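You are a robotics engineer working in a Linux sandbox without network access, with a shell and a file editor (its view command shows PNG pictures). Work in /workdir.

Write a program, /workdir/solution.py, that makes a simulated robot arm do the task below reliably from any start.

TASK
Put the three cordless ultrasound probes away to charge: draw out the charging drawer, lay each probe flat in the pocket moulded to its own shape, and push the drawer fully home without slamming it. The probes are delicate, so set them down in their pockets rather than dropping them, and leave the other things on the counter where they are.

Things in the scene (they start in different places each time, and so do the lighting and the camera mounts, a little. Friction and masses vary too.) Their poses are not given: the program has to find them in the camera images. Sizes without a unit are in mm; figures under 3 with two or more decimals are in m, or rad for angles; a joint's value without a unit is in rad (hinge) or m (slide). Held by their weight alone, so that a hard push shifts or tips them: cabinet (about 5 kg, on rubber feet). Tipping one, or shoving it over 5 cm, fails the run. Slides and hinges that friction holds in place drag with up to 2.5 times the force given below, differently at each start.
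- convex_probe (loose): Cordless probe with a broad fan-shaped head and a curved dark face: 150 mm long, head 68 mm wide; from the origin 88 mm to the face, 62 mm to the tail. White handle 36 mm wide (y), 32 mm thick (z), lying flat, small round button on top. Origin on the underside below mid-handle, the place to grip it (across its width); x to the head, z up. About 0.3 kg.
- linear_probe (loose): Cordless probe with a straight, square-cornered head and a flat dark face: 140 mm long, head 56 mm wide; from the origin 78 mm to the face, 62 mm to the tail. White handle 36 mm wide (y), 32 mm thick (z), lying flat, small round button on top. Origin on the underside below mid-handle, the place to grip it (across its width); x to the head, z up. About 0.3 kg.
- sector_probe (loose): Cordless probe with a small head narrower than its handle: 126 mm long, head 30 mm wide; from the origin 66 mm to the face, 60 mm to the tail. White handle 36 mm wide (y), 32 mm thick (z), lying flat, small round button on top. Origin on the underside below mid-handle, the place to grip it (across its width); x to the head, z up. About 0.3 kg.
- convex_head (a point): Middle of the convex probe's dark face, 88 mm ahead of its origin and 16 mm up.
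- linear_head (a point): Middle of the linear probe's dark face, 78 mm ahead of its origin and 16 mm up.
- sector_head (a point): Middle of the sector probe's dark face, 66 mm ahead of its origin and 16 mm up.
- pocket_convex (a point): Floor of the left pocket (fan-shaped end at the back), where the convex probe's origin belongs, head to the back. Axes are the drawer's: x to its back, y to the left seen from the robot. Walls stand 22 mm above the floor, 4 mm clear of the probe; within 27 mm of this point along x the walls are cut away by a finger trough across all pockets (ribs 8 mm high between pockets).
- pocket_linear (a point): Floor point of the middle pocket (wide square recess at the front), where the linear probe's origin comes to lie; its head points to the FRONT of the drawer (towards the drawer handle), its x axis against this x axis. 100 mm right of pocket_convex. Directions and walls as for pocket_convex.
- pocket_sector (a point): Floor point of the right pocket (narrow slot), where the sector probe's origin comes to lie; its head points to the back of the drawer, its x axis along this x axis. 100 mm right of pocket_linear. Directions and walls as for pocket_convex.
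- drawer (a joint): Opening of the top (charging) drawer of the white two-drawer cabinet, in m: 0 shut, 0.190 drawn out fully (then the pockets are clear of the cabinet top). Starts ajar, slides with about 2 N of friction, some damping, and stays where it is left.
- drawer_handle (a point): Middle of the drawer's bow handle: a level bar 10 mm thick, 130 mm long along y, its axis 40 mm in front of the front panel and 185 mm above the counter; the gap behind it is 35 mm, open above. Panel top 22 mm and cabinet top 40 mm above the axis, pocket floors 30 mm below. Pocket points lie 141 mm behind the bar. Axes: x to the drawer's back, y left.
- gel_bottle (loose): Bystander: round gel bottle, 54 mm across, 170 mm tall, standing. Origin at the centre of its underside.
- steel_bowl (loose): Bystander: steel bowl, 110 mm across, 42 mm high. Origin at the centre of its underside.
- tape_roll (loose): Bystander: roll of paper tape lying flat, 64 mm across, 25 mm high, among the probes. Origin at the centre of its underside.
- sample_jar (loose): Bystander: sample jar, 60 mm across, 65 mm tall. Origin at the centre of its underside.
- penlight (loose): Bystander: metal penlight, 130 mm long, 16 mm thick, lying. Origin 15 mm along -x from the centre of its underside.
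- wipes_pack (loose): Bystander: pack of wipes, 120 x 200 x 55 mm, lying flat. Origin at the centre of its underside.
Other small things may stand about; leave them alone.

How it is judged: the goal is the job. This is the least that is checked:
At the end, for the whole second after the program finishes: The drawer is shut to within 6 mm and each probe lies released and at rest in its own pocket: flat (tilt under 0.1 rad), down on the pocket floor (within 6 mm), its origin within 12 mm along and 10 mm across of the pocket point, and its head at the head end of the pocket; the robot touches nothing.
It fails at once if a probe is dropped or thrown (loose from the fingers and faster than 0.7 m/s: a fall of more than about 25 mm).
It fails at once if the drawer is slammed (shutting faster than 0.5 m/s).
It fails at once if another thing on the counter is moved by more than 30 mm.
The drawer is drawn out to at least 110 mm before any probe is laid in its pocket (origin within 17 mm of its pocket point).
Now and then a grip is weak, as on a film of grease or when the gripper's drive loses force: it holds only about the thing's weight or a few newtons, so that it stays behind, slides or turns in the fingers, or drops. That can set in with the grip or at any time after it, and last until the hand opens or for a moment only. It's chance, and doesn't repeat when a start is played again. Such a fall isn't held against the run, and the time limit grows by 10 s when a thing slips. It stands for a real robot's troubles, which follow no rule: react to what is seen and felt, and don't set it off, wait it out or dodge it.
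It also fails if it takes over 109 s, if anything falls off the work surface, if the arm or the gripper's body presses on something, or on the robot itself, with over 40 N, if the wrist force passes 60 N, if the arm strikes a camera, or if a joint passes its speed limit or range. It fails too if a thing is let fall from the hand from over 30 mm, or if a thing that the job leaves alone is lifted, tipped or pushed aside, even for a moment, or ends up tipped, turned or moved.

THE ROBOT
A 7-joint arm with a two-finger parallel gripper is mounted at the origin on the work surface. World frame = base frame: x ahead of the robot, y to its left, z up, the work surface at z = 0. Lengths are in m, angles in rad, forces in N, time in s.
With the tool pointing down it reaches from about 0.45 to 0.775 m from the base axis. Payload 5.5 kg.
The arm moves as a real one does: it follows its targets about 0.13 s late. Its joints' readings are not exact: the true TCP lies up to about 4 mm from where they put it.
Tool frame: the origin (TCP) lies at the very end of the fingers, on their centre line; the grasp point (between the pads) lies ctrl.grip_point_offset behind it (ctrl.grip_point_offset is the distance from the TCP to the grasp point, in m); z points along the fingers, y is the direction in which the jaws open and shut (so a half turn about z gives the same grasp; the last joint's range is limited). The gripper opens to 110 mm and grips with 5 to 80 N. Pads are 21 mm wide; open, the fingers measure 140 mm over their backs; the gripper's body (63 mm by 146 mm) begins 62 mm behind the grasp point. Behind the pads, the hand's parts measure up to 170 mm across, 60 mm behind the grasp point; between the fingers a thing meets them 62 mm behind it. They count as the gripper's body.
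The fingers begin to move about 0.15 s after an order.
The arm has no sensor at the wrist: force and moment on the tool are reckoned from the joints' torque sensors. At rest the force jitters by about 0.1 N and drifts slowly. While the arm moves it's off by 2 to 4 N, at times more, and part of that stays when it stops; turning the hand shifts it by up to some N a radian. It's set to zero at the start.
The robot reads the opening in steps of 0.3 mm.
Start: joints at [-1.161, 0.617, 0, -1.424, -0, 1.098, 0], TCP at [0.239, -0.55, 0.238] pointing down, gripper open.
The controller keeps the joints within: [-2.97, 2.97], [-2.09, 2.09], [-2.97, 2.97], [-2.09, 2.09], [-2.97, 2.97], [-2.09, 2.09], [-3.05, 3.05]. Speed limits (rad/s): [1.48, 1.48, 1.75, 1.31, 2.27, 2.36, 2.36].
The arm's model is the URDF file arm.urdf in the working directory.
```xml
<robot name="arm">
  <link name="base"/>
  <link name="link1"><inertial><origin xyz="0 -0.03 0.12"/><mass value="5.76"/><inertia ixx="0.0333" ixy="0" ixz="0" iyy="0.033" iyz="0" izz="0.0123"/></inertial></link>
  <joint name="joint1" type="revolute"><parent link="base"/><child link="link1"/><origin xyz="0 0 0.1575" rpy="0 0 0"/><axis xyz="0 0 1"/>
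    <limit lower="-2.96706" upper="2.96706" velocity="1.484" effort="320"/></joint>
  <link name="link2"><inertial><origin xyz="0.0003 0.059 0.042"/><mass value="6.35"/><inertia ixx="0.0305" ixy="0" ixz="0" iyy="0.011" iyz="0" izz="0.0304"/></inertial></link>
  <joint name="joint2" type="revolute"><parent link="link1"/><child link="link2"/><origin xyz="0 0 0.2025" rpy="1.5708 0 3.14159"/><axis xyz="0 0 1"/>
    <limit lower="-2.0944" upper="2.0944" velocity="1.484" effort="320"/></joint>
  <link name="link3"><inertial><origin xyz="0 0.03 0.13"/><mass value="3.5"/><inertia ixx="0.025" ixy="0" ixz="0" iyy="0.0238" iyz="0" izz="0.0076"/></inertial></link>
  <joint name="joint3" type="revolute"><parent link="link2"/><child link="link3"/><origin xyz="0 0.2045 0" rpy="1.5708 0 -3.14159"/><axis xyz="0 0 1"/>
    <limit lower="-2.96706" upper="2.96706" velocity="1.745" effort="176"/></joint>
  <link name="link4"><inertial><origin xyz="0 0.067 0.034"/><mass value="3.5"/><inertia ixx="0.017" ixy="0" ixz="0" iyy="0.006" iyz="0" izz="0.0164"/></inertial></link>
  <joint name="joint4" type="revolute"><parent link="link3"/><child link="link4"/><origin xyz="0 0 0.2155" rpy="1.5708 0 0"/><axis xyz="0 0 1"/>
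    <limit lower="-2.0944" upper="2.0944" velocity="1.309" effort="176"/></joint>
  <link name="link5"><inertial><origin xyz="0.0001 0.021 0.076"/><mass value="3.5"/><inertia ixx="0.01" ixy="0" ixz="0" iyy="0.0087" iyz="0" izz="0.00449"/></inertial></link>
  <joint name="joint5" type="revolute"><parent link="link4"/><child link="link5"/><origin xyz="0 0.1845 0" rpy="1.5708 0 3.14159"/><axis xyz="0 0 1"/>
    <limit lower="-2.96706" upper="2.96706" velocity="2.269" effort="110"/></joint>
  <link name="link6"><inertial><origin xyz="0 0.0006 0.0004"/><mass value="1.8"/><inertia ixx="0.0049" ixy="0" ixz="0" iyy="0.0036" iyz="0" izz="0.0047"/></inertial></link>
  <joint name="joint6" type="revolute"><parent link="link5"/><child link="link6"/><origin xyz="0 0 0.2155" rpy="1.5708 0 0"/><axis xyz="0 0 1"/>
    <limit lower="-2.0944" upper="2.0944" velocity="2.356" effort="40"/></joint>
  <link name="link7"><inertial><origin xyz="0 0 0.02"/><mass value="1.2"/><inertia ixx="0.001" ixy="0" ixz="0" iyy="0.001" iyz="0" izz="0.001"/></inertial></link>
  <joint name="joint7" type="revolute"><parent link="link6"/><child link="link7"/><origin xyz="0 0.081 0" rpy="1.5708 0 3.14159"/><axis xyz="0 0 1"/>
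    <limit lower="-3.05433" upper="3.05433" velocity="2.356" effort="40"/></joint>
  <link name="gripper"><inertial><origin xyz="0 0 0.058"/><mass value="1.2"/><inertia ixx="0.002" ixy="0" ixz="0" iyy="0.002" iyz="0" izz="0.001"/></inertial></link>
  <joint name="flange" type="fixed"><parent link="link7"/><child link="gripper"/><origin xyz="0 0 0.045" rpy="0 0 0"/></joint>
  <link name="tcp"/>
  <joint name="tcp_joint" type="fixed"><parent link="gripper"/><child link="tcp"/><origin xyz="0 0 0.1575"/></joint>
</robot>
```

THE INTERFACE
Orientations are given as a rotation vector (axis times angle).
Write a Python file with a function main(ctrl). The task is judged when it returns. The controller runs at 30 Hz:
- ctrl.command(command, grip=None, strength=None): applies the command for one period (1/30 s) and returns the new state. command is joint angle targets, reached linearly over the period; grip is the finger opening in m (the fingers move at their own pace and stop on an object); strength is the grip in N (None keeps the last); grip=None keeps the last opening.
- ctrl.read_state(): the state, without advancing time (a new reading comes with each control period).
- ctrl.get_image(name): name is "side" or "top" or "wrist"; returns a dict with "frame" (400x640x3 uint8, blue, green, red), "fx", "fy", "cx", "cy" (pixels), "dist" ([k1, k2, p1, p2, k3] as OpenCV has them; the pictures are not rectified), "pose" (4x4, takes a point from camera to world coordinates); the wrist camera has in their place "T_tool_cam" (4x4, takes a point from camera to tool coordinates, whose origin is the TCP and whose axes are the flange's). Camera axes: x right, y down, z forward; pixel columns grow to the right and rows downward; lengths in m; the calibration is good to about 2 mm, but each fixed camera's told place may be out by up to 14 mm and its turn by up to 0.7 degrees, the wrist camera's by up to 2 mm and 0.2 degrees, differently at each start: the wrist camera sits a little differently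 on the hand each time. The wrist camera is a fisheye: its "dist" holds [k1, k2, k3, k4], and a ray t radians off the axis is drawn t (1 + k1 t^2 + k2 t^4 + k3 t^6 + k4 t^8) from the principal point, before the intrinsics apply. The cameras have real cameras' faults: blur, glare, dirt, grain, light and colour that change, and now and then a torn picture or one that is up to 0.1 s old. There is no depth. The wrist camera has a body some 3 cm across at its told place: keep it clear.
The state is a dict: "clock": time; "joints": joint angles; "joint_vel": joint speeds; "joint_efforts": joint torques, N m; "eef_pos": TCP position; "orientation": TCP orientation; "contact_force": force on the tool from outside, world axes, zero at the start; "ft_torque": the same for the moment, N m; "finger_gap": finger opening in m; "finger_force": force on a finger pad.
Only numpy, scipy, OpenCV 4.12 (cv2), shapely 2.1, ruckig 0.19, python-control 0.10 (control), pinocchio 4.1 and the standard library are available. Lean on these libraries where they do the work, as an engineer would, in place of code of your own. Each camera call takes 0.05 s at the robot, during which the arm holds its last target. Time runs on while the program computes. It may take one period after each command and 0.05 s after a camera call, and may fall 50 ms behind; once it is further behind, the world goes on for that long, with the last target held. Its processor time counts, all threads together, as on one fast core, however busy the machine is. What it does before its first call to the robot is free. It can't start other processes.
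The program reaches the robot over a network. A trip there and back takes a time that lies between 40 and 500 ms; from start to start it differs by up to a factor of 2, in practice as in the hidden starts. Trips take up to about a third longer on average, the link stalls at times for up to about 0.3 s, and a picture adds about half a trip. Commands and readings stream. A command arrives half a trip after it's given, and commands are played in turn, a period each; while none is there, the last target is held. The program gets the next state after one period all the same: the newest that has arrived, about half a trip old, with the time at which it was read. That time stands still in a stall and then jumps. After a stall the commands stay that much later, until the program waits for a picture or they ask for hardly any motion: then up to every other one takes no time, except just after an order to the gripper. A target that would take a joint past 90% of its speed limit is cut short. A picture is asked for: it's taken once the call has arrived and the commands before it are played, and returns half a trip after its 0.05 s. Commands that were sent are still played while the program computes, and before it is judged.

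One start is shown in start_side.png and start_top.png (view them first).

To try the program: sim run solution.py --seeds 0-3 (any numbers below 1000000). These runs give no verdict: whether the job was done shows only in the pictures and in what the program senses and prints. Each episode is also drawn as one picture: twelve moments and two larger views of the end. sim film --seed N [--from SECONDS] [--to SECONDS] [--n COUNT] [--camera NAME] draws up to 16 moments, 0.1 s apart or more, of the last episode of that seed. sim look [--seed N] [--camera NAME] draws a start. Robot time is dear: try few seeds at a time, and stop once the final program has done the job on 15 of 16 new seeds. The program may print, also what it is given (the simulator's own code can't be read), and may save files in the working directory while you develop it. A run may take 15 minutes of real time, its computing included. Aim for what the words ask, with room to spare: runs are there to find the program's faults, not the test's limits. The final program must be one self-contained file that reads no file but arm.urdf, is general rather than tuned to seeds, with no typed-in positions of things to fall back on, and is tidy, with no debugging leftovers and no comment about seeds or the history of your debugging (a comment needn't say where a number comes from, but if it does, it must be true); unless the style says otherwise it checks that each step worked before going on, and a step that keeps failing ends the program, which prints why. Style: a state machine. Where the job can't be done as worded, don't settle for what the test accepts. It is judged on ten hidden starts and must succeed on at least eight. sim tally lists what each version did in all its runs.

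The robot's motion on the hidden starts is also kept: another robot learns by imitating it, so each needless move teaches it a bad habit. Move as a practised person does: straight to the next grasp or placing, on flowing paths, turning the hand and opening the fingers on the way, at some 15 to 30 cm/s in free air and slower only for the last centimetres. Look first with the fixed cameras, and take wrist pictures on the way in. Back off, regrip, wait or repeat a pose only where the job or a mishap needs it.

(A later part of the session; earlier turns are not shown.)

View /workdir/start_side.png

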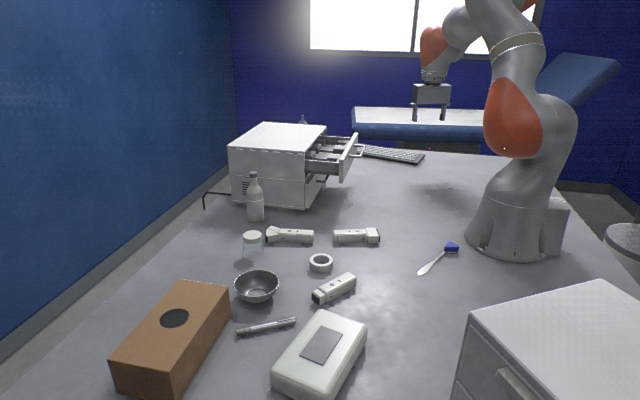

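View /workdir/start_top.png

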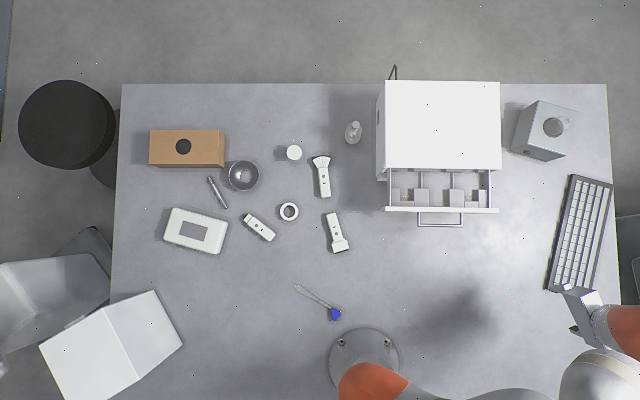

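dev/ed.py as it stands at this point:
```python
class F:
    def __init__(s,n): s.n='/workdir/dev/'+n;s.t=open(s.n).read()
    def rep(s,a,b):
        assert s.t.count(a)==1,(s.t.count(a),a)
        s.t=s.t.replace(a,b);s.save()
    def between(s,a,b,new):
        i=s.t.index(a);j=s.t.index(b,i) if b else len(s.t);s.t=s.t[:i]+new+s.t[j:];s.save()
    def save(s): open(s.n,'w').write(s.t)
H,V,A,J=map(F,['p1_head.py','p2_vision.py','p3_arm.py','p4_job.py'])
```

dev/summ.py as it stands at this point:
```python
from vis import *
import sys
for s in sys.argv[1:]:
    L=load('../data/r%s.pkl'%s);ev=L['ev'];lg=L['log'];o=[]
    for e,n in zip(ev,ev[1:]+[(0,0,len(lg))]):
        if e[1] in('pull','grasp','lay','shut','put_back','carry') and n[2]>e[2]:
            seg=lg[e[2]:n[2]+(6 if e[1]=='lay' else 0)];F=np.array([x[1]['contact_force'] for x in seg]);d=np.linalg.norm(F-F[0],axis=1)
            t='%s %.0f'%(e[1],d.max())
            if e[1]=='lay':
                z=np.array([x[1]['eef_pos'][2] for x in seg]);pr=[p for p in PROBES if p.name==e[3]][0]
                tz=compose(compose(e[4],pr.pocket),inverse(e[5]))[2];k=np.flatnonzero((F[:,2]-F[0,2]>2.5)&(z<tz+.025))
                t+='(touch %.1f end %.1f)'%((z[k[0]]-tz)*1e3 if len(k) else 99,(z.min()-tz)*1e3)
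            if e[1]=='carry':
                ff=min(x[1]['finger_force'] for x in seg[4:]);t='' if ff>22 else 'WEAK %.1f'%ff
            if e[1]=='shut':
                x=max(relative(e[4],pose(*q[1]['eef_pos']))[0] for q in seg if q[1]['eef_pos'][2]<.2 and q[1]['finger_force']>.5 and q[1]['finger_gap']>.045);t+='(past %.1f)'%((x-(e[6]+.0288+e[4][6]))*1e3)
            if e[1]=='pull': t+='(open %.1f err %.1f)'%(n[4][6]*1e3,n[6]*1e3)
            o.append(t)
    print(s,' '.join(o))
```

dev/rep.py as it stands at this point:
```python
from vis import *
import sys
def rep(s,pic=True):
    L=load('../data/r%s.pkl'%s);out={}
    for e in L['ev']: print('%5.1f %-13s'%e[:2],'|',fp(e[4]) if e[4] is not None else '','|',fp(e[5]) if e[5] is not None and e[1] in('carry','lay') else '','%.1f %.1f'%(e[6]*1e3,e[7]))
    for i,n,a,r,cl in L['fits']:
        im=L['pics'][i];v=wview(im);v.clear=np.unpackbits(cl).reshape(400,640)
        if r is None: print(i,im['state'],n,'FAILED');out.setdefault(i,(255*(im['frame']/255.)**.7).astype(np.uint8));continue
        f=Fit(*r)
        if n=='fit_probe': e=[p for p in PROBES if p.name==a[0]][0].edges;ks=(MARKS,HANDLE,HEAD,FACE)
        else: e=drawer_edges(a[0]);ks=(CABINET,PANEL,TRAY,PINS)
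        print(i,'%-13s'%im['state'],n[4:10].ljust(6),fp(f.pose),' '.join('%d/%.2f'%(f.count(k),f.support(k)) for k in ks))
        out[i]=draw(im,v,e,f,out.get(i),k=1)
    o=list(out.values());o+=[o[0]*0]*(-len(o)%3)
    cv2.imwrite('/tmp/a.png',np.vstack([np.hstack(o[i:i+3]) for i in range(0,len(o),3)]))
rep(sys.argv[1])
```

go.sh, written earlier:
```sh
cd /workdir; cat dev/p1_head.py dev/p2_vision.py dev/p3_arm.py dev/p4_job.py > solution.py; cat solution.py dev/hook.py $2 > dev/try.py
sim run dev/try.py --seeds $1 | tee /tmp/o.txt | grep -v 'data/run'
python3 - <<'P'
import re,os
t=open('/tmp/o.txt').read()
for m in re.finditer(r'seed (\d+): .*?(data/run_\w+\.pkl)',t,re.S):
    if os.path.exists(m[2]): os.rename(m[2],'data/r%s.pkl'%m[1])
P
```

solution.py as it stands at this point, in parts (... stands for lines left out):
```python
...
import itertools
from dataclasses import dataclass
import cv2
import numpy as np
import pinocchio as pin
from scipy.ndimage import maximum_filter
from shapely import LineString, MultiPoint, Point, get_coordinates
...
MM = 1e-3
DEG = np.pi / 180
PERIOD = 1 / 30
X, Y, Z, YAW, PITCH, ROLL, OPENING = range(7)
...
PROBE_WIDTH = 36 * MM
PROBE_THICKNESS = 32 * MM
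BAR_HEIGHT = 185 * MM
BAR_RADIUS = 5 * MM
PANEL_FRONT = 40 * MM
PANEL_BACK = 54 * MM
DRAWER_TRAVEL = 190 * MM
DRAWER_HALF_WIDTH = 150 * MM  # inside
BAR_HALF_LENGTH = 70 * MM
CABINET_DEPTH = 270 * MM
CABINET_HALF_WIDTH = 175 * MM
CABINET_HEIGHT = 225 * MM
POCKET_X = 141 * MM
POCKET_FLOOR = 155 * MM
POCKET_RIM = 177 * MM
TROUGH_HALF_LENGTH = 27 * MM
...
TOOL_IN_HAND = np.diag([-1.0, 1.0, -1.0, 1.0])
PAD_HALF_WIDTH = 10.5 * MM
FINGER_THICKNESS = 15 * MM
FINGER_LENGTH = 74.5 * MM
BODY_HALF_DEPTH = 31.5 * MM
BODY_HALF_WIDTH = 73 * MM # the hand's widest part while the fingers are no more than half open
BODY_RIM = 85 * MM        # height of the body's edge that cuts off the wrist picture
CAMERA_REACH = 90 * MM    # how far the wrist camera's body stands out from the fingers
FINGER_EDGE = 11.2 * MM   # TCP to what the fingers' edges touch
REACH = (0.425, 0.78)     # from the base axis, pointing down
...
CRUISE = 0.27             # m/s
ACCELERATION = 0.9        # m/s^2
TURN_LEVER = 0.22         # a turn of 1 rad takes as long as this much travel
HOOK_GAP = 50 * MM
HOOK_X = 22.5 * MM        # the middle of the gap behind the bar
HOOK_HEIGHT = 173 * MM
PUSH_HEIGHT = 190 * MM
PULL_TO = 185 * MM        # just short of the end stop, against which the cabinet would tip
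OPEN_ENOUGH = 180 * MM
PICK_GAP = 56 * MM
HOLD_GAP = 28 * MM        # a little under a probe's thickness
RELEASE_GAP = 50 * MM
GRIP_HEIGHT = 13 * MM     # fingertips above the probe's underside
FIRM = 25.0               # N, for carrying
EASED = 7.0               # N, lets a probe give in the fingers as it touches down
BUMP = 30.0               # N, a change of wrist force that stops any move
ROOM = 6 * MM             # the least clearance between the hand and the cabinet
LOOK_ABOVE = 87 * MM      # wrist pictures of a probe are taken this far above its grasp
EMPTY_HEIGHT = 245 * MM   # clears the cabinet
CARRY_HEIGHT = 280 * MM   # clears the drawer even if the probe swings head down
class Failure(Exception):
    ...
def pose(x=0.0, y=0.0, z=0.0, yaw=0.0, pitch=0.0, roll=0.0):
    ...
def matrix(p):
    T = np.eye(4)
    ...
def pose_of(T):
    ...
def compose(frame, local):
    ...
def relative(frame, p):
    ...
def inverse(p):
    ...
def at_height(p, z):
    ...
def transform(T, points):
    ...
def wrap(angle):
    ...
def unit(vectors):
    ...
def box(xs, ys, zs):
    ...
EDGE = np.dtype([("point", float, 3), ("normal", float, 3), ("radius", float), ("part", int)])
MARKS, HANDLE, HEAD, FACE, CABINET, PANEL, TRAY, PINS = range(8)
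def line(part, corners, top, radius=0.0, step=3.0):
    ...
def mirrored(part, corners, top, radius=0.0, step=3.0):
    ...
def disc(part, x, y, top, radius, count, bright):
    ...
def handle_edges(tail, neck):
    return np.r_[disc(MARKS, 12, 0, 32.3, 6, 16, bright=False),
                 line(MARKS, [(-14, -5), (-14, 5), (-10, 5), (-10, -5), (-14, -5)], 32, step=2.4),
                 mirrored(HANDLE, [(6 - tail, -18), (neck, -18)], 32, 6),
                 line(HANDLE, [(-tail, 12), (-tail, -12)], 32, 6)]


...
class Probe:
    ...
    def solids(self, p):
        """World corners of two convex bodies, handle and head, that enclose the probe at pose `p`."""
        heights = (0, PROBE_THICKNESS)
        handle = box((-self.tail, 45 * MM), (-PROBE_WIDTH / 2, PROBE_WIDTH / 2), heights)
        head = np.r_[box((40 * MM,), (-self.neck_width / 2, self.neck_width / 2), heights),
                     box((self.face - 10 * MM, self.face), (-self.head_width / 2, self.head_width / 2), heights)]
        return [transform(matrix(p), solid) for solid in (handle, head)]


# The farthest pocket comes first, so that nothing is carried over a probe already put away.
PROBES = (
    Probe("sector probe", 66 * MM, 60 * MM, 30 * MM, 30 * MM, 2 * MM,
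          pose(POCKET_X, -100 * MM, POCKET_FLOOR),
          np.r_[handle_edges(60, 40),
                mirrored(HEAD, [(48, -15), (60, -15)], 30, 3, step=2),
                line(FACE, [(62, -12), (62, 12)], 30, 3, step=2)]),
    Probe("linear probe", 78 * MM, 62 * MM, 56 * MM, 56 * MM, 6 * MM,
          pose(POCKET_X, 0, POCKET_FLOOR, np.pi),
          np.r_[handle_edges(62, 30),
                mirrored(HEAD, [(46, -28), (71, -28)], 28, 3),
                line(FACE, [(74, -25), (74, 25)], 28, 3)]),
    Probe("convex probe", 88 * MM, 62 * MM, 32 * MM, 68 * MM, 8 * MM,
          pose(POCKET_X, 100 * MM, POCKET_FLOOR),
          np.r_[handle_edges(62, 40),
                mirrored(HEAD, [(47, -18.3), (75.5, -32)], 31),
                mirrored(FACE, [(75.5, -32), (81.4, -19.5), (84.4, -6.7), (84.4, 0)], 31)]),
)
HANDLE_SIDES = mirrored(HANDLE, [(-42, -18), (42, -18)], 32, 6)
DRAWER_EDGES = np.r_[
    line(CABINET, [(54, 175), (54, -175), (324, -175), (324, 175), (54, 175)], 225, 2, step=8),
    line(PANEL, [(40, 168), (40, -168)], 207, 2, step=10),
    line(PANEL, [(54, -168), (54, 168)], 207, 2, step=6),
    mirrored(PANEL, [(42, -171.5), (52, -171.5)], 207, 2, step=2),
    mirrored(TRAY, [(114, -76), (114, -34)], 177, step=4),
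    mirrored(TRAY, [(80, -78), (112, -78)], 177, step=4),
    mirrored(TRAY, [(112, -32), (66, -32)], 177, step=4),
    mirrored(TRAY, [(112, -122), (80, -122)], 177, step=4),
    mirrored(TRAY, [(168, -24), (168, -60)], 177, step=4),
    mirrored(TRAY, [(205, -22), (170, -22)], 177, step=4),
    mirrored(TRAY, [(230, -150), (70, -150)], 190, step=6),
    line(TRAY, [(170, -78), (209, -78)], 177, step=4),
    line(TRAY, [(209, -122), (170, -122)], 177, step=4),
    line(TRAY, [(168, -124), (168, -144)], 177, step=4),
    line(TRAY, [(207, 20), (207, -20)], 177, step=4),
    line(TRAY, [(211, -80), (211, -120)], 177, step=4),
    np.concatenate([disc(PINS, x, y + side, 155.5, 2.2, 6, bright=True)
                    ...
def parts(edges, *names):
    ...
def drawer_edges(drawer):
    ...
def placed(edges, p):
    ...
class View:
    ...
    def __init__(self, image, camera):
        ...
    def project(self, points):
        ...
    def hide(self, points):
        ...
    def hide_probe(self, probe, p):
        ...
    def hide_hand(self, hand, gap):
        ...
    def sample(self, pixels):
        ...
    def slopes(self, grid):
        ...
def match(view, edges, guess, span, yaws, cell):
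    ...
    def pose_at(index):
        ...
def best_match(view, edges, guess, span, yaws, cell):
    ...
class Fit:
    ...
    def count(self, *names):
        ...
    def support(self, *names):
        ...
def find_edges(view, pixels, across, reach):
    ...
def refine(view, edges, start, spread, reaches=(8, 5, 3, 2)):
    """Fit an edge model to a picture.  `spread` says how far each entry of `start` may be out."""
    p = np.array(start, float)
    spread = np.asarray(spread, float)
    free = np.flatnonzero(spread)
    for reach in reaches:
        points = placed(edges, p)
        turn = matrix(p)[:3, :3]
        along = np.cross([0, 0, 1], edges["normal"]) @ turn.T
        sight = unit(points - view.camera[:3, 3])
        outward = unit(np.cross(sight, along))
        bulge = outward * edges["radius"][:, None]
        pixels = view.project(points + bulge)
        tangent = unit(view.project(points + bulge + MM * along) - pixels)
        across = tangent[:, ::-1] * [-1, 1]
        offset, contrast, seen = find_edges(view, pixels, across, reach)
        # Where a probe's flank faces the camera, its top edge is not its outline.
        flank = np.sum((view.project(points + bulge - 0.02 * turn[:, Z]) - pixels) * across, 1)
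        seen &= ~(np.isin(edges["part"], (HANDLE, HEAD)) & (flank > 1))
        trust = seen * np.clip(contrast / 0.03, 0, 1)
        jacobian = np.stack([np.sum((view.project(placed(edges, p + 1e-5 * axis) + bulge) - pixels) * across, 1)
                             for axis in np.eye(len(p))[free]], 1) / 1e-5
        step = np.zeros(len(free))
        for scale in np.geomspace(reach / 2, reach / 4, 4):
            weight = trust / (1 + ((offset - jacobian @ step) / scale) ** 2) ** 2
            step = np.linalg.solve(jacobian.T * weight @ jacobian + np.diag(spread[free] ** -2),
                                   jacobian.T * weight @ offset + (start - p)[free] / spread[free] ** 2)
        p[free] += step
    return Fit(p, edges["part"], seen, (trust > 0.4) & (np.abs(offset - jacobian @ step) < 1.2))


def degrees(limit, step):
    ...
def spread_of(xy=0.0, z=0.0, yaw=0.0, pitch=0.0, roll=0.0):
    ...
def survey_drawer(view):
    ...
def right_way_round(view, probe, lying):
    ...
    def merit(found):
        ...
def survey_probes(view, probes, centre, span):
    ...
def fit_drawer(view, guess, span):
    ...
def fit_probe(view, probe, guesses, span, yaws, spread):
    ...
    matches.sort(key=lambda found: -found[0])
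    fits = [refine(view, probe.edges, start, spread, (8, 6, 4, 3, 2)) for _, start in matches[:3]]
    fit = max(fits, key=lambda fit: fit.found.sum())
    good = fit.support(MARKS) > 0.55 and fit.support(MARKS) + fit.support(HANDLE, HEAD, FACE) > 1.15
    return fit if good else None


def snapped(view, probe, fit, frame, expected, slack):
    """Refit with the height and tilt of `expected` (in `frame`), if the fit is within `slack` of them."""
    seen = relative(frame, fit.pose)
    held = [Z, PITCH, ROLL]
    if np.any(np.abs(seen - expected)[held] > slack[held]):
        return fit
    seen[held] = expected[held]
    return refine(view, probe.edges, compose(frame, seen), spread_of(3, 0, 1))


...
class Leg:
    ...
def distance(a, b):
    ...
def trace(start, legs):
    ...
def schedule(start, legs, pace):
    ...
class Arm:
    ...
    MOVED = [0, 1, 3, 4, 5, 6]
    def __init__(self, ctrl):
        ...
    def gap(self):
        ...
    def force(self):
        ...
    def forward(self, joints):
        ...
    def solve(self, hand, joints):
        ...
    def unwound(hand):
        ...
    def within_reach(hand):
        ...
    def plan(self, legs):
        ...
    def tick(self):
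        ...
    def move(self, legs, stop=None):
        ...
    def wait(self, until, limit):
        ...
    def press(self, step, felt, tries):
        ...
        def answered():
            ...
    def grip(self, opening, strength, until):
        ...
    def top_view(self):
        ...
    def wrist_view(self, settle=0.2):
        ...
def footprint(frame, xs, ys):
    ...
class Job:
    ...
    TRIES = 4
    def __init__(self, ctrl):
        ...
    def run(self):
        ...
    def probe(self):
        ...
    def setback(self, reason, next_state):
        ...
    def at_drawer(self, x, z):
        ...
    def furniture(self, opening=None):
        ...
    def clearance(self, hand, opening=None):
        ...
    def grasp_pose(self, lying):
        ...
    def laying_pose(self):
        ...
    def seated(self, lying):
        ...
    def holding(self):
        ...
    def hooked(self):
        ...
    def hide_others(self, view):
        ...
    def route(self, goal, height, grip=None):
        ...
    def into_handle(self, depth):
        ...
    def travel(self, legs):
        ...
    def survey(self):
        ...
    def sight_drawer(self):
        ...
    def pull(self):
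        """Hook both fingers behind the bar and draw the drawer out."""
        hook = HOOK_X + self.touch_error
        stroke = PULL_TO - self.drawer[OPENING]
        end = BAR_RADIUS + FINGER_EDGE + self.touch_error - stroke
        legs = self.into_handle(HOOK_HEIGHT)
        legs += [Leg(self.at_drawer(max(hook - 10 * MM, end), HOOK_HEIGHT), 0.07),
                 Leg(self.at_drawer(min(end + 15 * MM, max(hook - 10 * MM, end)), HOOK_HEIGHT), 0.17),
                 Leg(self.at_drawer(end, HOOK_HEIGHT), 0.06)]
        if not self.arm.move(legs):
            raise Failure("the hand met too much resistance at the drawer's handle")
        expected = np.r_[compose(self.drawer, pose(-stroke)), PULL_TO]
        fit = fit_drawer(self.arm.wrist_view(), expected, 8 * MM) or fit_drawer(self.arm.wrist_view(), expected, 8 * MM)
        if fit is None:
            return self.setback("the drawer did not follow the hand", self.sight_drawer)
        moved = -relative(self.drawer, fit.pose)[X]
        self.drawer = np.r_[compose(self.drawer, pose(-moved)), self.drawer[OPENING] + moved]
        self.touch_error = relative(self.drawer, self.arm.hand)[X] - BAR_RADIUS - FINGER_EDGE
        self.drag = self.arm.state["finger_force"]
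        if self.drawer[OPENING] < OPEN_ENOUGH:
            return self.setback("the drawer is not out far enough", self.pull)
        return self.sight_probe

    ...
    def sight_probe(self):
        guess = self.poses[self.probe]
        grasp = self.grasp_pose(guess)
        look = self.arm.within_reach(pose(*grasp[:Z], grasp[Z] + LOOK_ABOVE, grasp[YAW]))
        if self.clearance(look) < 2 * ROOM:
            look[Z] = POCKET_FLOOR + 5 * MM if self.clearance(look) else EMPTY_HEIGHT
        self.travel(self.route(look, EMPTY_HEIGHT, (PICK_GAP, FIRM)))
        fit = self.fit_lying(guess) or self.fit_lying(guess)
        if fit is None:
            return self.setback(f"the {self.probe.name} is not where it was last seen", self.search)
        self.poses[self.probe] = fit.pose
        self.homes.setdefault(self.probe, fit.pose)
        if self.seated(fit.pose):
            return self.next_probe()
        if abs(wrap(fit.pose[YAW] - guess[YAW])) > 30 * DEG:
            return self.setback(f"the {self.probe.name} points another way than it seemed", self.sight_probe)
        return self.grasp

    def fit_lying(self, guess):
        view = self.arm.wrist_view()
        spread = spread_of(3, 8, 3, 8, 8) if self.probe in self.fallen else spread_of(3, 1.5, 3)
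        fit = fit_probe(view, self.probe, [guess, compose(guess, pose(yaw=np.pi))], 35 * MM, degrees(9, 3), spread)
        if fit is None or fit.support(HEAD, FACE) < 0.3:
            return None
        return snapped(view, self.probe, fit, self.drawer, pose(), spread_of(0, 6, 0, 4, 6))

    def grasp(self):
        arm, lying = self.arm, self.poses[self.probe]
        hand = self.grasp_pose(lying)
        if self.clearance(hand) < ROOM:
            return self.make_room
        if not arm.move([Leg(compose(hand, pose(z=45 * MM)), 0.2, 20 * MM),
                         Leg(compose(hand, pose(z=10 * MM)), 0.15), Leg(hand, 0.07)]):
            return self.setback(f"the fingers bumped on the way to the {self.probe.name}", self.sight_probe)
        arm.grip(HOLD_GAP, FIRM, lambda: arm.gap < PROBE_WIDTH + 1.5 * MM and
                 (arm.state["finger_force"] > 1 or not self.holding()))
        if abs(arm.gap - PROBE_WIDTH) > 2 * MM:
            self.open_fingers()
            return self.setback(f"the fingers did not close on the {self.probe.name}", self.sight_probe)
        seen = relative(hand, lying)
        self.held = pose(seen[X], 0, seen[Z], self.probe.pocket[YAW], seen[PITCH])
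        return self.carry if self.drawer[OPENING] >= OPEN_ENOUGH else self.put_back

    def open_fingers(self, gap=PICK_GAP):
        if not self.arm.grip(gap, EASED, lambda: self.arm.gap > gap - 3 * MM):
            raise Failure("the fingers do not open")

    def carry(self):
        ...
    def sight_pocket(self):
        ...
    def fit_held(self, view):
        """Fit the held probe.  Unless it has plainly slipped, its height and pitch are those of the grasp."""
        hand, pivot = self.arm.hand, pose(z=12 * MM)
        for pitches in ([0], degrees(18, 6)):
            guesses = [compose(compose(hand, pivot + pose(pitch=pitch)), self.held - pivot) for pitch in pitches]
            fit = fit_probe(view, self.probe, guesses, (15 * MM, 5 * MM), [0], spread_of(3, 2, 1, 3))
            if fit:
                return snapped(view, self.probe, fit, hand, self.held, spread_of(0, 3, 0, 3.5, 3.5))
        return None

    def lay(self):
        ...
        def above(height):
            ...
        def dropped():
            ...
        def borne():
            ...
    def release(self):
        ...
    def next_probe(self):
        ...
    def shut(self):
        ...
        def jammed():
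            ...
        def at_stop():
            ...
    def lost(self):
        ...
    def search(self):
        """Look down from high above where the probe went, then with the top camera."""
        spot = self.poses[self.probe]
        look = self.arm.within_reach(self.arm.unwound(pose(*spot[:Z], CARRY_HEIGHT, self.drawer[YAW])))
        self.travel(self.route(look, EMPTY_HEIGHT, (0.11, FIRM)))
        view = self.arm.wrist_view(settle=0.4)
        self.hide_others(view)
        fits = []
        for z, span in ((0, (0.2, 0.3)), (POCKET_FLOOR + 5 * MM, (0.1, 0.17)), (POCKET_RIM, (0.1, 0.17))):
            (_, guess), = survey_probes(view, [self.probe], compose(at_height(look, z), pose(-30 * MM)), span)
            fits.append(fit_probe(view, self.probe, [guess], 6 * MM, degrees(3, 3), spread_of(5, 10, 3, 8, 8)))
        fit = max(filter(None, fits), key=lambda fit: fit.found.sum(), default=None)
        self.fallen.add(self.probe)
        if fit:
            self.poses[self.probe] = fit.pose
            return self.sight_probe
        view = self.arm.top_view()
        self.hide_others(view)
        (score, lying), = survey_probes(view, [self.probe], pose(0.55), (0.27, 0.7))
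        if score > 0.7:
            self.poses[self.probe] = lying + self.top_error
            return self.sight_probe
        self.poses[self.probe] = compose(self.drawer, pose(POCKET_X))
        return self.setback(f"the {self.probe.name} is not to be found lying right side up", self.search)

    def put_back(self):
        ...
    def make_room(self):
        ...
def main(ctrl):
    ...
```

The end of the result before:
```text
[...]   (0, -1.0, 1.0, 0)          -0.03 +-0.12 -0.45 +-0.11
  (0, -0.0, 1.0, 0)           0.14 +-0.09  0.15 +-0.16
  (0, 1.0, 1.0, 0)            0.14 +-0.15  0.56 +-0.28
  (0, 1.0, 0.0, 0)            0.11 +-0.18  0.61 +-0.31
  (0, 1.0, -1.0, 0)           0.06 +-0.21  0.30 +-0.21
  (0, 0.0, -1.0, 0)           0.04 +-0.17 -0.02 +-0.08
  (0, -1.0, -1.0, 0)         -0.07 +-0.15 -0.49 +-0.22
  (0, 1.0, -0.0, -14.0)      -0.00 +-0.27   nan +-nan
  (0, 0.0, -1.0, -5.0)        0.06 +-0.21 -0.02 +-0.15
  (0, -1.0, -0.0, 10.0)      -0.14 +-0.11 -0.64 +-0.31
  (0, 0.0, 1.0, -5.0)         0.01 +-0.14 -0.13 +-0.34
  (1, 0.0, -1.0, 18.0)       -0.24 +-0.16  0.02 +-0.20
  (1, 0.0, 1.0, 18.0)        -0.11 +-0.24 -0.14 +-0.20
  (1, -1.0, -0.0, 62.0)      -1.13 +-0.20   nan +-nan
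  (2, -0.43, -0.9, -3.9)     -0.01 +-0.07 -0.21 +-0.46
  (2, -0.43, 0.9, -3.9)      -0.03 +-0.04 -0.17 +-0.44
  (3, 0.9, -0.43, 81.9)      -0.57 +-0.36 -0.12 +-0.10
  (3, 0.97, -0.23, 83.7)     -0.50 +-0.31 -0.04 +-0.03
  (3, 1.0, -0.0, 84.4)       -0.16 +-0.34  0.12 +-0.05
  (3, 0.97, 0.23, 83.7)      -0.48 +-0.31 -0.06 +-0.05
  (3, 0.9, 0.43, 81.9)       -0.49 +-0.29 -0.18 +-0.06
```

```bash
cd /workdir/dev; python3 - <<'E'
from ed import *
V.rep("[(47, -18.3), (75.5, -32)]","[(47, -18.3), (75, -31.7)]")
V.rep("[(75.5, -32), (81.4, -19.5), (84.4, -6.7), (84.4, 0)]","[(75, -31.7), (80.8, -19.4), (84, -6.7), (84, 0)]")
V.rep("[(6 - tail, -18), (neck, -18)], 32, 6","[(6 - tail, -17.8), (neck, -17.8)], 32, 6")
V.rep("[(-tail, 12), (-tail, -12)], 32, 6","[(-tail, 12), (-tail, -12)], 32, 8")
V.rep("[(46, -28), (71, -28)], 28, 3","[(46, -27.8), (71, -27.8)], 28, 3")
V.rep("            weight = trust / (1","            weight = trust * reliance / (1")
V.rep("    free = np.flatnonzero(spread)\n","    free = np.flatnonzero(spread)\n    reliance = np.where(np.isin(edges[\"part\"], (MARKS, FACE)), 3, 1)  # dark on white, whatever the light\n")
V.rep("spread_of(3, 0, 1))\n","spread_of(3, 0, turn))\n")
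V.between("def snapped","    seen[held]",'''def snapped(view, probe, fit, frame, expected, slack, turn):
    """Refit with the height and tilt of `expected` (in `frame`) if they are within `slack` (below, above)."""
    seen = relative(frame, fit.pose)
    held = [Z, PITCH, ROLL]
    off = (seen - expected)[held]
    if np.any(off < -slack[0][held]) or np.any(off > slack[1][held]):
        return fit
''')
V.between("def snapped",None,'''def refit_as(view, probe, fit, frame, expected):
    """Fit again, keeping to the height and tilt that `expected` has in `frame`."""
    start = relative(frame, fit.pose)
    start[[Z, PITCH, ROLL]] = expected[[Z, PITCH, ROLL]]
    return refine(view, probe.edges, compose(frame, start), spread_of(3, 0, 0.5))


''')
J.rep("        return snapped(view, self.probe, fit, self.drawer, pose(), spread_of(0, 6, 0, 4, 6))\n",'''        seen = relative(self.drawer, fit.pose)
        on_counter = seen[Z] < 6 * MM and np.all(np.abs(seen[PITCH:]) < 6 * DEG)
        return refit_as(view, self.probe, fit, self.drawer, pose()) if on_counter else fit
''')
J.rep("                return snapped(view, self.probe, fit, hand, self.held, spread_of(0, 3, 0, 3.5, 3.5))\n",'''                change = np.abs(relative(hand, fit.pose) - self.held)
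                slipped = change[Z] > 3 * MM or change[PITCH] > 3.5 * DEG
                return fit if slipped else refit_as(view, self.probe, fit, hand, self.held)
''')
J.rep("[0], spread_of(3, 2, 1, 3))","[0], spread_of(3, 1.5, 0.15, 2))")
J.rep('''            return self.make_room
        if not arm.move''','''            return self.make_room
        self.open_fingers()
        if not arm.move''')
J.rep("        if not self.arm.grip(gap, EASED, lambda: self.arm.gap > gap - 3 * MM):","        def is_open():\n            return abs(self.arm.gap - gap) < 3 * MM\n\n        if not (is_open() or self.arm.grip(gap, EASED, is_open)):")
J.rep("        hook = HOOK_X + self.touch_error\n","        self.open_fingers(HOOK_GAP)\n        hook = HOOK_X + self.touch_error\n")
J.rep("f\"the {self.probe.name} is not where it was last seen\"","f\"the {self.probe.name} is not seen lying right side up\"")
J.rep("f\"the {self.probe.name} is not to be found lying right side up\"","f\"the {self.probe.name} is not seen lying right side up\"")
E
cat > turn.py <<'E'
# dev fault: the first grasp of a probe is far off its centre of mass and light, so that it turns in the fingers
_g=Job.grasp;_seen=set();_cmd=_C.command;_W=[0]
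def _grasp(self):
    p=self.probe
    if p.name in _seen or p.name.startswith('sec'): _W[0]=0;return _g(self)
    _seen.add(p.name);x=p.grip_x;object.__setattr__(p,'grip_x',{'l':-.04,'c':-.012}[p.name[0]]);r=_g(self);object.__setattr__(p,'grip_x',x);_W[0]=45;return r
def _command(s,q,**k):
    if _W[0]: _W[0]-=1;k=dict(grip=HOLD_GAP,strength=5 if _W[0] else 25)
    return _cmd(s,q,**k)
_C.command=_command;_grasp.__name__='grasp';Job.grasp=_grasp
E
bash go.sh 10 dev/turn.py; python3 summ.py 10; python3 rep.py 10
```

View /tmp/a.png

```text
seed 10: ran (31.86 s, 2.42 s of it while the program computed)
  peaks (forces smoothed over 0.04 s; joint_speed as a share of its limit): {'wrist_N': 16.08, 'joint_speed': 0.41}
  printed:
    16.6 s: the sector probe is in its pocket
    23.7 s: the linear probe slipped out of the fingers
    25.0 s: the linear probe is not seen lying right side up
    26.9 s: the linear probe is not seen lying right side up
    28.4 s: the linear probe is not seen lying right side up
    Stopped: the linear probe is not seen lying right side up, 4 times
seed 10 drawn, picture: /workdir/pics/film_62_10.png
1 run
10 pull 10(open 186.3 err 1.3) grasp 4  lay 18(touch 0.4 end 0.1) grasp 4 WEAK 0.0
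  0.0 survey        |  |  0.0 0.0
  0.0 sight_drawer  |   517.4  -215.7     0.0    -4.5     0.0     0.0    68.0 |  0.0 0.0
  3.2 pull          |   519.3  -215.3     0.2    -4.0     0.0     0.0    67.6 |  0.0 0.0
  5.8 sight_probe   |   400.8  -207.0     0.2    -4.0     0.0     0.0   186.3 |  1.3 2.0
  9.3 grasp         |   400.8  -207.0     0.2    -4.0     0.0     0.0   186.3 |  1.3 2.0
 10.6 carry         |   400.8  -207.0     0.2    -4.0     0.0     0.0   186.3 |    -2.0     0.0   -13.0     0.0     0.0     0.0 1.3 2.0
 14.0 sight_pocket  |   400.8  -207.0     0.2    -4.0     0.0     0.0   186.3 |  1.3 2.0
 14.5 lay           |   400.6  -207.8     0.1    -4.2     0.0     0.0   185.5 |    -2.0     2.8   -13.0    -0.1     0.0     0.0 1.3 2.0
 16.0 release       |   400.6  -207.8     0.1    -4.2     0.0     0.0   185.5 |  1.3 2.0
 16.6 sight_probe   |   400.6  -207.8     0.1    -4.2     0.0     0.0   185.5 |  1.3 2.0
 19.8 grasp         |   400.6  -207.8     0.1    -4.2     0.0     0.0   185.5 |  1.3 2.0
 21.2 carry         |   400.6  -207.8     0.1    -4.2     0.0     0.0   185.5 |   -40.0     0.0   -13.0  -180.0     0.0     0.0 1.3 2.0
 23.7 search        |   400.6  -207.8     0.1    -4.2     0.0     0.0   185.5 |  1.3 2.0
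 25.0 search        |   400.6  -207.8     0.1    -4.2     0.0     0.0   185.5 |  1.3 2.0
 26.9 search        |   400.6  -207.8     0.1    -4.2     0.0     0.0   185.5 |  1.3 2.0
 28.4 search        |   400.6  -207.8     0.1    -4.2     0.0     0.0   185.5 |  1.3 2.0
1 sight_drawer  drawer   519.3  -215.3     0.2    -4.0     0.0     0.0    67.6 51/1.00 88/0.88 59/0.95 36/1.00
2 pull          drawer   400.8  -208.2    -0.6    -4.1     0.0     0.0   185.0 0/0.00 46/0.85 59/0.84 33/0.92
3 sight_probe   probe    458.3   372.2     0.0    61.4     0.0     0.0 28/1.00 66/0.94 12/1.00 12/1.00
4 sight_pocket  probe    534.2  -313.8   266.8    -4.0     0.7     0.0 28/1.00 10/0.48 9/0.75 12/1.00
4 sight_pocket  drawer   400.6  -207.8     0.1    -4.2     0.0     0.0   185.5 33/0.97 24/0.96 85/0.71 32/0.89
5 release       probe    533.5  -317.7   155.3    -4.1     0.8     0.0 28/1.00 31/0.97 12/1.00 12/1.00
6 sight_probe   probe    641.3   169.4     0.2  -131.0     0.0     0.0 28/1.00 58/1.00 14/0.88 17/1.00
7 search fit_probe FAILED
7 search fit_probe FAILED
7 search fit_probe FAILED
9 search fit_probe FAILED
9 search fit_probe FAILED
9 search fit_probe FAILED
11 search fit_probe FAILED
11 search fit_probe FAILED
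11 search fit_probe FAILED
13 search fit_probe FAILED
13 search fit_probe FAILED
13 search fit_probe FAILED
```

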